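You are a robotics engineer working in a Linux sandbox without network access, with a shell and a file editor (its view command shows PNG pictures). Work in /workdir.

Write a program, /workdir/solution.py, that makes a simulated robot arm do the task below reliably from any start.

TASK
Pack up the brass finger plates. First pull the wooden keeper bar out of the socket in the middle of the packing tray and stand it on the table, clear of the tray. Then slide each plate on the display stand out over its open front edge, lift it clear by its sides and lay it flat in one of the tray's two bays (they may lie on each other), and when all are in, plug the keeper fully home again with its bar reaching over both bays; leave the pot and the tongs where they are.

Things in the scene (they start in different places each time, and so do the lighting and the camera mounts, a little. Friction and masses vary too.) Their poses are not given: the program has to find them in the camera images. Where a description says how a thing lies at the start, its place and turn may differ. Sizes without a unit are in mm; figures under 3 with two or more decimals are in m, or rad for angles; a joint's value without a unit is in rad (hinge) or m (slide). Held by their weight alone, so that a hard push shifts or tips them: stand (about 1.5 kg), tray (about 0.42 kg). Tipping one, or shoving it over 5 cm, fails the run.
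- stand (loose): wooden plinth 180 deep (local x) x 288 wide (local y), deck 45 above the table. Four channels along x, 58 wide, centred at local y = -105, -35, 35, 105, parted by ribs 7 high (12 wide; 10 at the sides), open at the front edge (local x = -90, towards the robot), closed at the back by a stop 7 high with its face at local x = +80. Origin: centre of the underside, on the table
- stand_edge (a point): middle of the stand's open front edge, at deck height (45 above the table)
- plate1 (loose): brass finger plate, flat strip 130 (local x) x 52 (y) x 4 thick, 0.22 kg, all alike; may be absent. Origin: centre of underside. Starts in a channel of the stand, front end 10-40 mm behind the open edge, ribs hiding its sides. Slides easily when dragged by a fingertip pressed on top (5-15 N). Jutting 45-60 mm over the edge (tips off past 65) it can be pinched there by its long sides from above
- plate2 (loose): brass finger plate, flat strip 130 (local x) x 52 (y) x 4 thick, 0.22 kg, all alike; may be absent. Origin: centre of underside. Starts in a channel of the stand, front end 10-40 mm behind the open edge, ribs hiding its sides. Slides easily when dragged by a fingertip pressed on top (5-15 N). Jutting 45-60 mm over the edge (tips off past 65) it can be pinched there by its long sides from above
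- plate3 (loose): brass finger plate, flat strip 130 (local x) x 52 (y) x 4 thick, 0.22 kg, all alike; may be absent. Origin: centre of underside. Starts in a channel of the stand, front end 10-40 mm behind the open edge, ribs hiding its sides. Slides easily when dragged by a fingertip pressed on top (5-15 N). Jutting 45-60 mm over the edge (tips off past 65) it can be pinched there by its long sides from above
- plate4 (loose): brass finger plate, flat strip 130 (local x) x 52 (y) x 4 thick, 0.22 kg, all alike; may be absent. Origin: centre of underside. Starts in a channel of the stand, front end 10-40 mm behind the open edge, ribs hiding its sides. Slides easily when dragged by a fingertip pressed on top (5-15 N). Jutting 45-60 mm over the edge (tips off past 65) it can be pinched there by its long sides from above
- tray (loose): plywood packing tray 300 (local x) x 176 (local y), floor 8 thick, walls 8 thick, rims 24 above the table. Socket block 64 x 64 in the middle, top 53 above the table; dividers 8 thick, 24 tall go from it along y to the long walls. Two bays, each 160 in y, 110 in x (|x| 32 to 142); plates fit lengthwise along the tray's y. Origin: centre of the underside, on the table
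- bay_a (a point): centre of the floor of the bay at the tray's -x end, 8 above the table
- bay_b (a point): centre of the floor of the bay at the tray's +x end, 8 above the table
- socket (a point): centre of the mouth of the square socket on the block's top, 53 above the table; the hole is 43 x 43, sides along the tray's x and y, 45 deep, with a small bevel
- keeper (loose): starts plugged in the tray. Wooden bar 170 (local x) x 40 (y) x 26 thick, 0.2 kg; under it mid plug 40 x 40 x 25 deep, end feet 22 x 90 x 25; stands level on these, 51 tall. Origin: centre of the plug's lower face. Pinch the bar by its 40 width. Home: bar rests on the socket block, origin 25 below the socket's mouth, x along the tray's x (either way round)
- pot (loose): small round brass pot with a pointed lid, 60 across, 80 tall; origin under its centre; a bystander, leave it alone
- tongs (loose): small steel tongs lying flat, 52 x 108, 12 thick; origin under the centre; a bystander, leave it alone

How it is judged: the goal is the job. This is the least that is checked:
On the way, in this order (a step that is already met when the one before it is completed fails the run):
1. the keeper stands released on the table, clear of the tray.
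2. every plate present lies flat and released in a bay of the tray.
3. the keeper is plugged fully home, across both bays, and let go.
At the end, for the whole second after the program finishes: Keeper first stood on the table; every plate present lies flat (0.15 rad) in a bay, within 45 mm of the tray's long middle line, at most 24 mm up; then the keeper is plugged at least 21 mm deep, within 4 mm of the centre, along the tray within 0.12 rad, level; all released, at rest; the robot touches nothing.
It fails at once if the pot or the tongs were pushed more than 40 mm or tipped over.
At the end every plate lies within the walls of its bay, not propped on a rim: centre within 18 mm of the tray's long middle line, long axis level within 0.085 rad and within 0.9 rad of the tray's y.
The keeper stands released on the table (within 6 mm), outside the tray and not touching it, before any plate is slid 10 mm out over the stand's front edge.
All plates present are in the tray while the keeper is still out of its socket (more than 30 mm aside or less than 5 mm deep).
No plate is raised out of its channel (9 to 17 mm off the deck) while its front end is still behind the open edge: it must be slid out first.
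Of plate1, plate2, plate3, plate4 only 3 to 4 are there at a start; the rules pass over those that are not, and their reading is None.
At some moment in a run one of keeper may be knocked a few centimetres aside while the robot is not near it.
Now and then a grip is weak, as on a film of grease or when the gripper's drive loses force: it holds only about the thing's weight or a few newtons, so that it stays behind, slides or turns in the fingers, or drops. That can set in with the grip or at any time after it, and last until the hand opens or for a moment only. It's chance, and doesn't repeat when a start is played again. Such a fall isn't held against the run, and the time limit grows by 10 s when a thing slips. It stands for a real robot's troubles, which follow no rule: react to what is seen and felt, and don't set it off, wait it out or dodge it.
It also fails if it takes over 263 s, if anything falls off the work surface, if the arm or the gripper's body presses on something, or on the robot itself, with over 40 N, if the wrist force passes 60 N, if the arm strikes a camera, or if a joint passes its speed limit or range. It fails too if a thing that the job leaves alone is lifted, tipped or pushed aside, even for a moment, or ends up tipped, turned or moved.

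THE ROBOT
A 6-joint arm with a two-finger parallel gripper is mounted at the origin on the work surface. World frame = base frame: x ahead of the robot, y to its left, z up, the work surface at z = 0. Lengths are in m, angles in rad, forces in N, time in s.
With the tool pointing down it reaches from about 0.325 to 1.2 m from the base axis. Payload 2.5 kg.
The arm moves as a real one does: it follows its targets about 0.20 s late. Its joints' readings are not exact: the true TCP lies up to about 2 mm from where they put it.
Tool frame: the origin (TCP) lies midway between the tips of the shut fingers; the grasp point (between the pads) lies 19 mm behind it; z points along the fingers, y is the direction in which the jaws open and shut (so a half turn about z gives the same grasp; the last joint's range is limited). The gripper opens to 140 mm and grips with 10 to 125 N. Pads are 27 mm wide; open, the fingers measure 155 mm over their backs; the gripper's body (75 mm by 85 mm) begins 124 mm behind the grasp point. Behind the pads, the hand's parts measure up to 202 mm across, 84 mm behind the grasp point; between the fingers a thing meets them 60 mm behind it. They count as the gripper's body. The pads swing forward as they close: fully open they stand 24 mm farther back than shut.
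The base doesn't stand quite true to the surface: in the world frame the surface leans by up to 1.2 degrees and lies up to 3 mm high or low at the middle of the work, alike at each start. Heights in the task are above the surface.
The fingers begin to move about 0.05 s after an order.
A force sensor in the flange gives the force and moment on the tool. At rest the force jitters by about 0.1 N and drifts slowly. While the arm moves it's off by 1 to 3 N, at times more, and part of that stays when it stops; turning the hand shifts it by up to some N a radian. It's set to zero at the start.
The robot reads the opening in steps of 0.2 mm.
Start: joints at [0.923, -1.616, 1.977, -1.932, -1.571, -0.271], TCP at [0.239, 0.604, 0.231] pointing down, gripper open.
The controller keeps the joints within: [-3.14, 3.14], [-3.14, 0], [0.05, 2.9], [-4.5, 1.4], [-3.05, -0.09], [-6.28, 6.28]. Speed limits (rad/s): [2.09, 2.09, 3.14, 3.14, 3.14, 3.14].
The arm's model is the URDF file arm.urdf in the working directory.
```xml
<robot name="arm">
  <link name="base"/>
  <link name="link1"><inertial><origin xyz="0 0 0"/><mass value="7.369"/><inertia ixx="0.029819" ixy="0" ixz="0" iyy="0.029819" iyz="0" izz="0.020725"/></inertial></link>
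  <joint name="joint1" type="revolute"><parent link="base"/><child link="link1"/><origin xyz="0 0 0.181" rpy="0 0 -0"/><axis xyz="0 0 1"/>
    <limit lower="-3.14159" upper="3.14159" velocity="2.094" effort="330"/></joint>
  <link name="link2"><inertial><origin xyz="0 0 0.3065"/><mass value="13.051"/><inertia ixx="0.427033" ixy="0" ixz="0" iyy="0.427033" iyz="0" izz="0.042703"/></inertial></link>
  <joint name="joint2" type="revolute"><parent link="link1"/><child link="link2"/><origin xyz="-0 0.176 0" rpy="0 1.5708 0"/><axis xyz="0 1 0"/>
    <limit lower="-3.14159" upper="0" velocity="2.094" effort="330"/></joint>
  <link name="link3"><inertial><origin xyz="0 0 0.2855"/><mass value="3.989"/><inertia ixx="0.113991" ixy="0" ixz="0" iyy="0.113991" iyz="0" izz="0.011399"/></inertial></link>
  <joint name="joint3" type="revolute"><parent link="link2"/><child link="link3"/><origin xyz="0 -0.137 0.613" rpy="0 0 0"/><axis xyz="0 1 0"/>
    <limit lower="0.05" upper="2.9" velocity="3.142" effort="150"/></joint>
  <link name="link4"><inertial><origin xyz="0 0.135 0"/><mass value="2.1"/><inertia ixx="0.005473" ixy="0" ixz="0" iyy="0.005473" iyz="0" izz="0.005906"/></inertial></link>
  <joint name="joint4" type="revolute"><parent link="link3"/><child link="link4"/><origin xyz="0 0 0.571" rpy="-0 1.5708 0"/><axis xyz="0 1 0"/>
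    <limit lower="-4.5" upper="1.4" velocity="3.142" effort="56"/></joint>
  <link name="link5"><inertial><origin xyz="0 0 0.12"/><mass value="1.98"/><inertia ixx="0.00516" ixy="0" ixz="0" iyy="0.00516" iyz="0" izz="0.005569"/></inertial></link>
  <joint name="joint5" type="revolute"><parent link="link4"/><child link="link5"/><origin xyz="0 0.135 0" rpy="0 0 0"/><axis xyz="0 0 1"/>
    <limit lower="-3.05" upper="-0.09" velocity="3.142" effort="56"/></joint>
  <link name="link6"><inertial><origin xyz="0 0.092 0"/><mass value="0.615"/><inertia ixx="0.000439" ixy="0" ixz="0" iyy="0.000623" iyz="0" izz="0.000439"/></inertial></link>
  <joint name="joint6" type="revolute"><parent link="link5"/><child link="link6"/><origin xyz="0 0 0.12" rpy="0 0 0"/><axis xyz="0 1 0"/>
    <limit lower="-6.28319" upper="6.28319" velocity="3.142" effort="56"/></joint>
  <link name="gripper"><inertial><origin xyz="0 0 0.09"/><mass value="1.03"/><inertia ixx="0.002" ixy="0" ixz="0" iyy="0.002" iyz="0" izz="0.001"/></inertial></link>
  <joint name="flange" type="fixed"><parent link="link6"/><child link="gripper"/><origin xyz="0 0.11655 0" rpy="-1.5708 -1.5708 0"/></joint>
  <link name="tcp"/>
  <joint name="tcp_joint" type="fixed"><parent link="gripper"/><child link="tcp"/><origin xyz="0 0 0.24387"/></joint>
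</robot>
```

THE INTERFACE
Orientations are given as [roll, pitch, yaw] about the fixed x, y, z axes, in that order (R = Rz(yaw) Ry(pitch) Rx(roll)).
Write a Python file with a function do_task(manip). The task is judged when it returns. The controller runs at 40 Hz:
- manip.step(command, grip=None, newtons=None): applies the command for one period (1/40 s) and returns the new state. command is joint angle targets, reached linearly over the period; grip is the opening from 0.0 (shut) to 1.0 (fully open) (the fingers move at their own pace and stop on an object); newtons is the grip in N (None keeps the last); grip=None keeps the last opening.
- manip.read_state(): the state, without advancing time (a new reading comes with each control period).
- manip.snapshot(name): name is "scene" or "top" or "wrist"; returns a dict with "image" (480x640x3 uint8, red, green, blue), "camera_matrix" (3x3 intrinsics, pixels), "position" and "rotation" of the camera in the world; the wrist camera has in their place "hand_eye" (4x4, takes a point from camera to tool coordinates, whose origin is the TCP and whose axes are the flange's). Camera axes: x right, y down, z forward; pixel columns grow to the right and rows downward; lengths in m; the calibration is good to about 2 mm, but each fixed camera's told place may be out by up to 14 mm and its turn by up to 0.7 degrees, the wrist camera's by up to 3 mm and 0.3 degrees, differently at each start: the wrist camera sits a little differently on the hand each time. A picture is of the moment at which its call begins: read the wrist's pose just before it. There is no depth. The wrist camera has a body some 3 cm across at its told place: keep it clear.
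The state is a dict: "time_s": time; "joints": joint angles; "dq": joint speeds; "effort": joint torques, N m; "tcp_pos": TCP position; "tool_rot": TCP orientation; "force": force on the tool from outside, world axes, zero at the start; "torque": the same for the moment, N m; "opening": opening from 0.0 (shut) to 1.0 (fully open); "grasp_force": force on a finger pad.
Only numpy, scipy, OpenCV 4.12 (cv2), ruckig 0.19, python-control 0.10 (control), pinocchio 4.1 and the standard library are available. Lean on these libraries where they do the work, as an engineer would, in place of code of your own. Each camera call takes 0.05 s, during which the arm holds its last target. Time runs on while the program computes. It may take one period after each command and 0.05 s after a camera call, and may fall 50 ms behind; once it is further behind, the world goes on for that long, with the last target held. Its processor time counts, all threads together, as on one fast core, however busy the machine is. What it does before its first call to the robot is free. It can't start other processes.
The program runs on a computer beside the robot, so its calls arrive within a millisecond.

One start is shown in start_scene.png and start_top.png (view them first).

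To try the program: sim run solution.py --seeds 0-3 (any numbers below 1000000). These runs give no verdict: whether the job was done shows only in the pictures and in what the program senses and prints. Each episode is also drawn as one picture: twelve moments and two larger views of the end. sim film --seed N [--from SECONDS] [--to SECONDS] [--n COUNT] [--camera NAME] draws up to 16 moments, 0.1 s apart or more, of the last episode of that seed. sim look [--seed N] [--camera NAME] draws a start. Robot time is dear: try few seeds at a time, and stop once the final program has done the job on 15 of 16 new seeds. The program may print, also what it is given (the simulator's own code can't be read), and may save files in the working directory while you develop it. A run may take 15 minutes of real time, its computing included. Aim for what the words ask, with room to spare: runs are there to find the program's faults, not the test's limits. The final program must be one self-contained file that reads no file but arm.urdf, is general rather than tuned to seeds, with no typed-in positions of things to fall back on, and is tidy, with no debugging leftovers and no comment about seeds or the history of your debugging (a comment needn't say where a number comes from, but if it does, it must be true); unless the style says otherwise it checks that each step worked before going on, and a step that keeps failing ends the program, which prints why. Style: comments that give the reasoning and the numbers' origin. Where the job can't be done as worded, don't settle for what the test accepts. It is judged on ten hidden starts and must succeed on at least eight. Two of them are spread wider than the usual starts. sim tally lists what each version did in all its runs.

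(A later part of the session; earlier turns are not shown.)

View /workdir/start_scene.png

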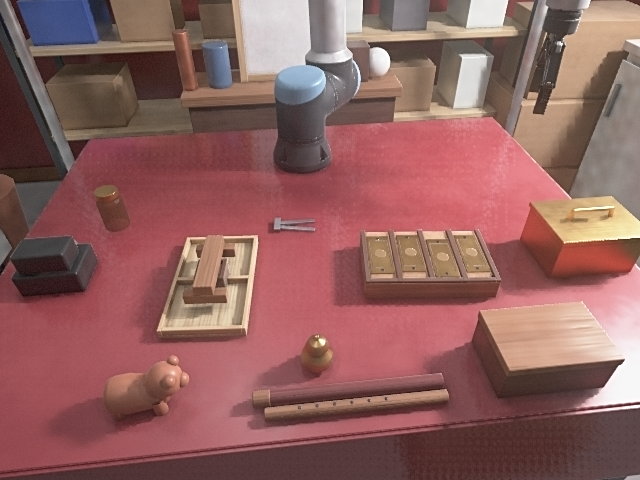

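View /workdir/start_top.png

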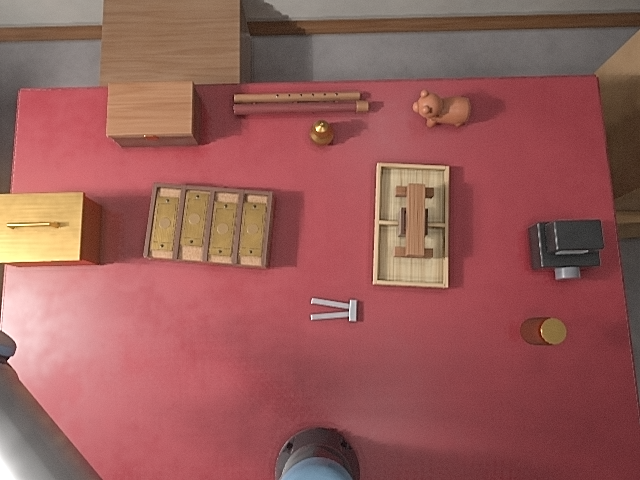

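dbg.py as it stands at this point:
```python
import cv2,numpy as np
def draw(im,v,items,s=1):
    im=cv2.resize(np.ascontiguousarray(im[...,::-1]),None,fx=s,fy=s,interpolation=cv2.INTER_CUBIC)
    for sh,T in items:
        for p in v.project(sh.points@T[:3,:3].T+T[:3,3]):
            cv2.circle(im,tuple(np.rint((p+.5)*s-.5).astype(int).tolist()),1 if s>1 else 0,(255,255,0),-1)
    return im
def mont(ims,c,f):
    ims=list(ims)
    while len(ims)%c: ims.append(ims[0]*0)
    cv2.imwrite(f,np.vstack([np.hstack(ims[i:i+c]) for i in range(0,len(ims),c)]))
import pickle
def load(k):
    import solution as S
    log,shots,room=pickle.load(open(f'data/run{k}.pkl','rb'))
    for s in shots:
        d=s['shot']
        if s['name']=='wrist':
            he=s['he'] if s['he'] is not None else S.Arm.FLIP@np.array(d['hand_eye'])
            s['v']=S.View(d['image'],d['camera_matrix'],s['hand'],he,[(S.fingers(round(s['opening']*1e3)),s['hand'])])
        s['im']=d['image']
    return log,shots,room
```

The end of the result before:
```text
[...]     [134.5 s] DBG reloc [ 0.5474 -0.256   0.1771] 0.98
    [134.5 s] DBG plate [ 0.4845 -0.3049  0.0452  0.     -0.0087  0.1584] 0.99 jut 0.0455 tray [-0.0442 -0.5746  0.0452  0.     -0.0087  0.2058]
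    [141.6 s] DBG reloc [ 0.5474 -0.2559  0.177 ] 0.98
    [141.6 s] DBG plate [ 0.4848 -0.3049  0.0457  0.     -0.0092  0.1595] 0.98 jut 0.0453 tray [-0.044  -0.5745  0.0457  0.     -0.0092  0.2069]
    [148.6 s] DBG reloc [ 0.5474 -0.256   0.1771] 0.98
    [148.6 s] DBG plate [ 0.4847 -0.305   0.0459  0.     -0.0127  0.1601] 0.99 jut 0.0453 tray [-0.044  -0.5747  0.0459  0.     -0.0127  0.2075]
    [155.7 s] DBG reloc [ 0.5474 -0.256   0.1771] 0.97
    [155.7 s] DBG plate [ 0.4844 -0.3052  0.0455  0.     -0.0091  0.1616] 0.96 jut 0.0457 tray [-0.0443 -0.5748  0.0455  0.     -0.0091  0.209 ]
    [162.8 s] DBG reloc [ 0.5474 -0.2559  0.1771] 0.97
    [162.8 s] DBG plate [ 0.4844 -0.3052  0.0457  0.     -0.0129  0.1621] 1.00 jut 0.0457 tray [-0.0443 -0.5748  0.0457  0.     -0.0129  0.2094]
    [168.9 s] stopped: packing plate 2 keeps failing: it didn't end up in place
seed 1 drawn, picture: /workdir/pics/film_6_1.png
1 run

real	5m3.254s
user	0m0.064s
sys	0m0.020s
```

```bash
cd /workdir; python3 - <<'E'
from dbg import *
np.set_printoptions(precision=4,suppress=True,linewidth=200)
log,sh,_=load(2)
c=[0,1,3,7,9,10,11,12,16,17]
for a,b,k in ((100,104.3,4),(109,112,3),(44,46.4,4),(81.3,83.8,4),(89,92.5,5)):
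    print()
    for r in log[(log[:,0]>a)&(log[:,0]<b)][::k]: print(r[c])
E
```

```text

[100.0083   0.5877   0.0486   0.5871   0.046   -6.1393   0.6754   5.608    0.       2.7538]
[100.1083   0.5877   0.0485   0.5872   0.0461  -6.3524   0.6672   6.2321   0.       3.0822]
[100.2083   0.5877   0.0485   0.5872   0.0461  -7.0757   1.2171   7.3505   0.       3.5762]
[100.3083   0.5877   0.0485   0.5871   0.046   -6.5271   1.2872   7.3631   0.       3.5888]
[100.4083   0.5877   0.0485   0.5872   0.0461  -6.8592   1.3434   8.0102   0.       3.901 ]
[100.5083   0.5877   0.0484   0.5872   0.0461  -7.2757   1.5384   8.6632   0.       4.1669]
[100.6083   0.5865   0.0484   0.5872   0.046   -6.4663   1.4735   8.4428   0.       3.9746]
[100.7083   0.5831   0.0484   0.5868   0.0461  -1.9698   0.0828   3.3583   0.       1.5984]
[100.8083   0.5796   0.0483   0.5849   0.046   -1.6264  -0.1092   4.2386  -0.       1.7882]
[100.9083   0.5762   0.0483   0.5822   0.046   -2.0965   0.0564   4.1666  -0.       1.9612]
[101.0083   0.5728   0.0483   0.579    0.0459  -1.1907   0.1083   4.8513  -0.       2.1345]
[101.1083   0.5693   0.0482   0.5757   0.0459  -1.6795  -0.0207   5.5974  -0.       2.3055]
[101.2083   0.5659   0.0482   0.5723   0.0458  -0.9883   0.3509   5.6076  -0.       2.5222]
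[101.3083   0.5624   0.0481   0.5689   0.0458  -1.1788  -0.483    5.707   -0.       2.7026]
[101.4083   0.559    0.0481   0.5655   0.0457  -1.1838   0.0933   5.8663  -0.       2.8688]
[101.5083   0.5555   0.0481   0.5621   0.0457  -0.9062  -0.2447   5.9263  -0.       3.0287]
[101.6083   0.5521   0.048    0.5587   0.0456  -0.8915   0.1572   6.5186  -0.       3.1861]
[101.7083   0.5486   0.048    0.5552   0.0455  -0.7327  -0.2279   6.8455  -0.       3.3341]
[101.8083   0.5452   0.048    0.5518   0.0455  -1.2505   0.419    7.161   -0.       3.4707]
[101.9083   0.5417   0.048    0.5484   0.0454  -0.8506   0.1647   7.6784  -0.       3.5925]
[102.0083   0.5383   0.048    0.545    0.0454  -0.4144   0.8363   7.4408  -0.       3.7058]
[102.1083   0.5349   0.0479   0.5416   0.0454  -0.7858   0.8047   8.2694  -0.       3.8197]
[102.2083   0.5314   0.0479   0.5382   0.0453  -0.4274   0.5017   7.9211  -0.       3.9162]
[102.3083   0.528    0.0479   0.5347   0.0453  -0.0141   0.4044   8.5882   0.       4.0044]
[102.4083   0.5245   0.0479   0.5313   0.0452  -0.2855   0.1642   8.8472   0.       4.0903]
[102.5083   0.5211   0.0479   0.5278   0.0452  -0.1609   0.1345   8.3103   0.       4.1679]
[102.6083   0.5176   0.0479   0.5244   0.0451  -0.3095  -0.2289   8.4201   0.       4.2424]
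[102.7083   0.5142   0.0479   0.5209   0.0451  -0.0386   0.8797   8.7385   0.       4.312 ]
[102.8083   0.5107   0.0479   0.5175   0.045   -0.0721   0.9981   8.6273   0.       4.3756]
[102.9083   0.5073   0.0479   0.5141   0.045   -0.3428   0.8578   9.1239   0.       4.4353]
[103.0083   0.5051   0.0478   0.5107   0.045   -0.4335   0.6454   9.3056   0.       4.5199]
[103.1083   0.5051   0.0478   0.5079   0.0449  -0.5255   0.7151   9.5787   0.       4.6063]
[103.2083   0.5051   0.0478   0.5064   0.0449   0.0259   0.0391   9.5435   0.       4.6015]
[103.3083   0.5051   0.0478   0.5058   0.0449  -0.0949   0.3156   9.7868   0.       4.6124]
[103.4083   0.5051   0.0478   0.5055   0.0449   0.1404   0.1853   9.475    0.       4.6341]
[103.5083   0.5051   0.0488   0.5053   0.0449  -1.2981  -1.0988   5.0649   0.       2.4325]
[103.6083   0.5051   0.0488   0.5048   0.0449  -3.0243  -1.3497   2.4941  -0.       1.0235]
[103.7083   0.5051   0.0494   0.5046   0.045   -3.5248  -1.2426   1.0881  -0.       0.4498]
[103.8083   0.5051   0.0558   0.5044   0.0453  -3.7794  -0.5435  -0.3806  -0.       0.    ]
[103.9083   0.5051   0.0717   0.5042   0.0486  -4.3903  -0.0905  -0.4506  -0.       0.    ]
[104.0083   0.5051   0.0925   0.5041   0.058   -3.7237  -0.1979  -1.4353  -0.       0.    ]
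[104.1083   0.5051   0.1102   0.5041   0.0733  -3.6273  -0.5283  -0.2206  -0.       0.    ]
[104.2083   0.5051   0.1187   0.5042   0.0903  -3.2936  -0.2182   0.3473  -0.       0.    ]

[109.0083   0.518    0.0489   0.5174   0.0451  -3.7263  -0.5248   0.5603  -0.       0.0642]
[109.0833   0.518    0.0489   0.5174   0.0452  -3.9203  -0.4531   0.6573  -0.       0.    ]
[109.1583   0.518    0.0488   0.5174   0.0452  -4.0085  -0.4446   0.4759  -0.       0.    ]
[109.2333   0.518    0.0488   0.5174   0.0452  -3.7783  -0.4094   0.614   -0.       0.1209]
[109.3083   0.518    0.0487   0.5174   0.0452  -4.4793  -0.0625   1.6265   0.       0.6991]
[109.3833   0.518    0.0487   0.5174   0.0451  -5.1167   0.6545   3.086    0.       1.3577]
[109.4583   0.518    0.0487   0.5174   0.0451  -5.5811   0.8769   4.1217   0.       1.9648]
[109.5333   0.518    0.0486   0.5174   0.0451  -5.6932   1.2984   4.9451   0.       2.2781]
[109.6083   0.518    0.0486   0.5174   0.0451  -5.7823   1.2401   5.7418   0.       2.571 ]
[109.6833   0.518    0.0486   0.5174   0.0451  -5.8333   0.7199   6.3254   0.       2.84  ]
[109.7583   0.518    0.0486   0.5175   0.0451  -6.1939   1.6774   6.459    0.       3.0599]
[109.8333   0.518    0.0486   0.5175   0.0451  -6.218    1.3499   6.9912   0.       3.2492]
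[109.9083   0.518    0.0485   0.5175   0.0451  -6.4617   1.2847   7.0434   0.       3.4155]
[109.9833   0.518    0.0485   0.5175   0.0451  -6.4033   1.4374   7.4774   0.       3.5539]
[110.0583   0.5168   0.0485   0.5175   0.0451  -6.2475   1.5176   7.4476   0.       3.5277]
[110.1333   0.5143   0.0485   0.5172   0.0451  -2.1517   0.0795   3.2842   0.       1.4743]
[110.2083   0.5117   0.0485   0.5162   0.0451  -2.0488  -0.2072   3.4783  -0.       1.4752]
[110.2833   0.5091   0.0484   0.5145   0.0451  -2.2909   0.4401   3.5042  -0.       1.6143]
[110.3583   0.5066   0.0484   0.5123   0.045   -2.0795  -0.196    4.0458  -0.       1.7454]
[110.4333   0.5057   0.0484   0.5101   0.045   -2.1602  -0.0379   4.3104  -0.       1.9114]
[110.5083   0.5057   0.0483   0.5081   0.045   -1.9797   0.2384   4.2747  -0.       2.0696]
[110.5833   0.5057   0.0483   0.5069   0.0449  -1.5248   0.336    4.718   -0.       2.1797]
[110.6583   0.5057   0.0483   0.5063   0.0449  -1.319    0.2074   4.3789  -0.       2.3104]
[110.7333   0.5057   0.0483   0.5059   0.0449  -0.9983   0.351    5.4221  -0.       2.531 ]
[110.8083   0.5057   0.0482   0.5058   0.0449  -1.1079   0.4688   5.7896  -0.       2.7007]
[110.8833   0.5057   0.0492   0.5056   0.045   -1.9453  -0.4559   3.1488  -0.       1.3793]
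[110.9583   0.5057   0.0492   0.5053   0.045   -3.4432  -0.1049   1.0011  -0.       0.147 ]
[111.0333   0.5057   0.0492   0.5051   0.045   -3.2082  -0.3349   0.9268  -0.       0.    ]
[111.1083   0.5057   0.0498   0.505    0.0452  -2.9911  -0.4916   0.4248  -0.       0.    ]
[111.1833   0.5057   0.0537   0.505    0.0454  -3.1834  -0.2689   0.4093  -0.       0.    ]
[111.2583   0.5057   0.0631   0.5049   0.0468  -2.9172  -0.2837  -0.646   -0.       0.    ]
[111.3333   0.5057   0.0771   0.5048   0.0508  -4.2372  -0.5268  -1.6374  -0.       0.    ]
[111.4083   0.5057   0.0928   0.5047   0.0584  -4.0925  -0.6362  -1.493   -0.       0.    ]
[111.4833   0.5057   0.1067   0.5047   0.0695  -3.1177  -0.766   -0.6247  -0.       0.    ]
[111.5583   0.5057   0.1158   0.5047   0.0823  -3.959   -0.5573   0.4274  -0.       0.    ]
[111.6333   0.5057   0.1195   0.5048   0.0944  -3.4485  -0.2571   0.9131  -0.       0.    ]
[111.7083   0.5057   0.12     0.5047   0.1038  -4.0334  -0.7353   0.7394  -0.       0.    ]
[111.7833   0.5051   0.12     0.5046   0.1097  -4.3554  -0.1888   0.4249   0.0281   0.    ]
[111.8583   0.5013   0.12     0.5042   0.1129  -3.7988   0.0534   0.8024   0.1599   0.    ]
[111.9333   0.4922   0.12     0.5028   0.1145  -2.6153  -0.2408   0.8666   0.2934   0.    ]

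[44.0083  0.5554  0.06    0.5546  0.0611 -4.7123 -0.4237  0.7567  0.4287  0.    ]
[44.1083  0.5554  0.0595  0.5545  0.0607 -4.728   0.0055  0.823   0.4287  0.    ]
[44.2083  0.5554  0.059   0.5546  0.0602 -4.9087  0.3082  0.5878  0.4287  0.    ]
[44.3083  0.5554  0.059   0.5546  0.0597 -4.7154  0.0795  0.0551  0.4287  0.    ]
[44.4083  0.5554  0.059   0.5546  0.0594 -4.973  -0.1389  0.0905  0.4287  0.    ]
[44.5083  0.5554  0.059   0.5546  0.0593 -4.8053  0.249   0.4876  0.4287  0.    ]
[44.6083  0.5554  0.059   0.5546  0.0593 -4.7053 -0.3008  0.0366  0.4287  0.    ]
[44.7083  0.5554  0.059   0.5546  0.0592 -4.8108 -0.033  -0.1074  0.4287  0.    ]
[44.8083  0.5554  0.059   0.5546  0.0592 -4.5827  0.182  -0.2104  0.4059  0.    ]
[44.9083  0.5554  0.059   0.5546  0.0592 -4.7317  0.0073  0.2771  0.3743  0.    ]
[45.0083  0.5554  0.059   0.5546  0.0592 -4.9078  0.0648  0.0639  0.3426  0.    ]
[45.1083  0.5554  0.059   0.5546  0.0592 -4.636  -0.1031  0.1739  0.3093  0.    ]
[45.2083  0.5554  0.059   0.5547  0.0594 -4.5967  0.3398  0.9171  0.2811 15.038 ]
[45.3083  0.5554  0.059   0.5549  0.0596 -5.9041 -0.2726  5.8155  0.2688 49.0517]
[45.4083  0.5554  0.059   0.555   0.0596 -4.9056  0.546   4.3395  0.2688 49.5673]
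[45.5083  0.5554  0.0591  0.5547  0.0594 -4.3391  0.4093 -0.1293  0.2811 13.8619]
[45.6083  0.5554  0.0604  0.5547  0.0594 -4.2106  0.2171 -0.3077  0.2811 13.2282]
[45.7083  0.5554  0.0671  0.5544  0.06   -4.3136 -0.1322 -1.5134  0.2811 12.9814]
[45.8083  0.5554  0.0751  0.5543  0.0634 -5.013  -0.1031 -1.3237  0.2811 11.9925]
[45.9083  0.5554  0.0831  0.5543  0.0694 -4.9103 -0.4545 -1.3033  0.2811 10.4775]
[46.0083  0.5554  0.0911  0.5543  0.0766 -4.7373 -0.8093 -1.5435  0.2794 10.4399]
[46.1083  0.5555  0.0801  0.5544  0.0841 -4.8719  0.7193  1.4931  0.0597  0.    ]
[46.2083  0.5555  0.0801  0.5547  0.0846 -4.8104 -0.4809 -0.0002  0.      0.    ]
[46.3083  0.5555  0.0801  0.5544  0.0823 -5.6369 -0.0874  0.304   0.      0.    ]

[81.3083  0.4237  0.0422  0.4232  0.0387 -4.1394 -0.5567  0.6577  0.5148  0.    ]
[81.4083  0.4237  0.0417  0.4232  0.0384 -3.9988 -0.3266  0.7456  0.5148  0.    ]
[81.5083  0.4237  0.0412  0.4231  0.038  -4.1692 -0.2378  0.6583  0.5148  0.    ]
[81.6083  0.4237  0.0407  0.4231  0.0375 -4.0378  0.1401  0.3994  0.5148  0.    ]
[81.7083  0.4237  0.0402  0.4232  0.037  -4.0737  0.1076  0.5283  0.5148  0.    ]
[81.8083  0.4237  0.0399  0.4232  0.0365 -3.859   0.1794  0.6326  0.5148  0.    ]
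[81.9083  0.4237  0.0399  0.4231  0.0361 -4.4408 -0.2899  0.5225  0.5148  0.    ]
[82.0083  0.4237  0.0399  0.4232  0.0359 -3.9428 -0.2174  0.2638  0.5148  0.    ]
[82.1083  0.4237  0.0399  0.4232  0.0358 -4.1506 -0.606   0.4661  0.5148  0.    ]
[82.2083  0.4237  0.0399  0.4232  0.0358 -4.1578 -0.355   0.6842  0.5148  0.    ]
[82.3083  0.4237  0.0399  0.4232  0.0358 -4.034  -0.1108  0.3778  0.5148  0.    ]
[82.4083  0.4237  0.0399  0.4232  0.0357 -4.1115 -0.4242  0.3424  0.485   0.    ]
[82.5083  0.4237  0.0399  0.4232  0.0357 -4.1621 -0.2044  0.3284  0.4516  0.    ]
[82.6083  0.4237  0.0399  0.4232  0.0357 -4.2911 -0.3835  0.3985  0.42    0.    ]
[82.7083  0.4237  0.0399  0.4232  0.0357 -3.9467 -0.5441  0.459   0.3883  0.    ]
[82.8083  0.4237  0.0399  0.4232  0.0358 -6.6562  1.6424  6.8971  0.3602 22.8991]
[82.9083  0.4237  0.04    0.4234  0.036  -7.1343  2.0299  9.2983  0.3497 49.276 ]
[83.0083  0.4237  0.0401  0.4233  0.0361 -6.0323  1.6831  7.4426  0.3497 49.1354]
[83.1083  0.4237  0.0402  0.4234  0.0362 -4.8908  1.2522  5.2639  0.3497 49.0963]
[83.2083  0.4237  0.0428  0.4234  0.0363 -3.3735 -0.0033  1.8489  0.3479 49.3607]
[83.3083  0.4237  0.0502  0.423   0.0373 -3.5666  0.2702 -2.8242  0.3479 49.7328]
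[83.4083  0.4237  0.0581  0.4229  0.0414 -4.0034  0.1063 -3.2148  0.3479 49.7338]
[83.5083  0.4237  0.0629  0.4229  0.0477 -4.3106 -1.0828 -2.552   0.3479 49.7335]
[83.6083  0.4237  0.0632  0.423   0.0534 -4.0174 -0.0676 -1.5754  0.3479 49.7352]
[83.7083  0.4237  0.0632  0.4229  0.0566 -4.1348 -0.1337 -1.9715  0.3479 49.7361]

[89.0083  0.4675  0.0552  0.4665  0.0612  1.3096  1.0266 -1.1579  0.3479 49.7369]
[89.1333  0.4675  0.0452  0.4667  0.0564  1.1245  1.5939 -1.4717  0.3479 49.7393]
[89.2583  0.4675  0.0352  0.4668  0.0483  1.259   1.423  -0.9665  0.3479 49.7392]
[89.3833  0.4676  0.0252  0.4669  0.0389  1.118   2.5146 -0.9362  0.3479 49.7407]
[89.5083  0.4676  0.0152  0.4671  0.0291  1.0717  1.7006 -1.9375  0.3479 49.7434]
[89.6333  0.4676  0.0093  0.4672  0.0193  1.6196  0.4684 -1.326   0.3479 49.7454]
[89.7583  0.4676  0.0091  0.4671  0.0123  0.7199  1.2334 -1.8264  0.3479 49.7428]
[89.8833  0.4676  0.0091  0.4672  0.0093  0.7432  1.0597 -1.5053  0.3479 49.7428]
[90.0083  0.4676  0.0091  0.4673  0.0084  1.4798  1.307  -1.6161  0.3479 49.743 ]
[90.1333  0.4676  0.0091  0.4672  0.008   0.9224  1.2367 -1.9457  0.3479 49.743 ]
[90.2583  0.4676  0.0089  0.4673  0.008   1.0167  1.4235 -1.5598  0.3479 49.743 ]
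[90.3833  0.4676  0.0082  0.4673  0.0078  0.9638  1.1745 -1.4451  0.3479 49.7427]
[90.5083  0.4676  0.0076  0.4673  0.0073  0.9961  0.986  -1.5924  0.3479 49.7435]
[90.6333  0.4676  0.007   0.4672  0.0067  1.3683  1.1316 -1.5729  0.3479 49.7432]
[90.7583  0.4676  0.0064  0.4673  0.0061  1.19    1.3625 -2.0154  0.3479 49.7432]
[90.8833  0.4676  0.0057  0.4674  0.0055 -1.6266  0.3984  6.3089  0.3479 53.6407]
[91.0083  0.4675  0.0067  0.4675  0.0055 -2.4605  0.656   8.2204  0.3479 54.5516]
[91.1333  0.4675  0.0067  0.4674  0.0056  0.3324  1.3079  2.3704  0.3479 51.6281]
[91.2583  0.4675  0.0067  0.4674  0.0056  1.3357  1.6309  0.5632  0.4182  0.    ]
[91.3833  0.4675  0.0067  0.4674  0.0056  0.9827  1.6576  0.7461  0.434   0.    ]
[91.5083  0.4675  0.0073  0.4674  0.0057  1.3669  1.4997  0.5215  0.434   0.    ]
[91.6333  0.4675  0.0145  0.4673  0.0064  1.6581  1.4677 -0.4281  0.434   0.    ]
[91.7583  0.4675  0.0213  0.4672  0.011   0.8559  0.5129  0.1019  0.434   0.    ]
[91.8833  0.4675  0.0219  0.4673  0.0166  1.4861  1.5856  0.0374  0.434   0.    ]
[92.0083  0.4675  0.0287  0.4673  0.0198  1.5741  1.4187 -0.1456  0.434   0.    ]
[92.1333  0.4675  0.0505  0.4669  0.0257  1.6112  1.2236 -1.9791  0.434   0.    ]
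[92.2583  0.4675  0.0818  0.4668  0.0415  0.3747  0.5443 -0.3384  0.434   0.    ]
[92.3833  0.4675  0.1078  0.4671  0.0666  1.1625  1.6158 -0.4594  0.434   0.    ]
```

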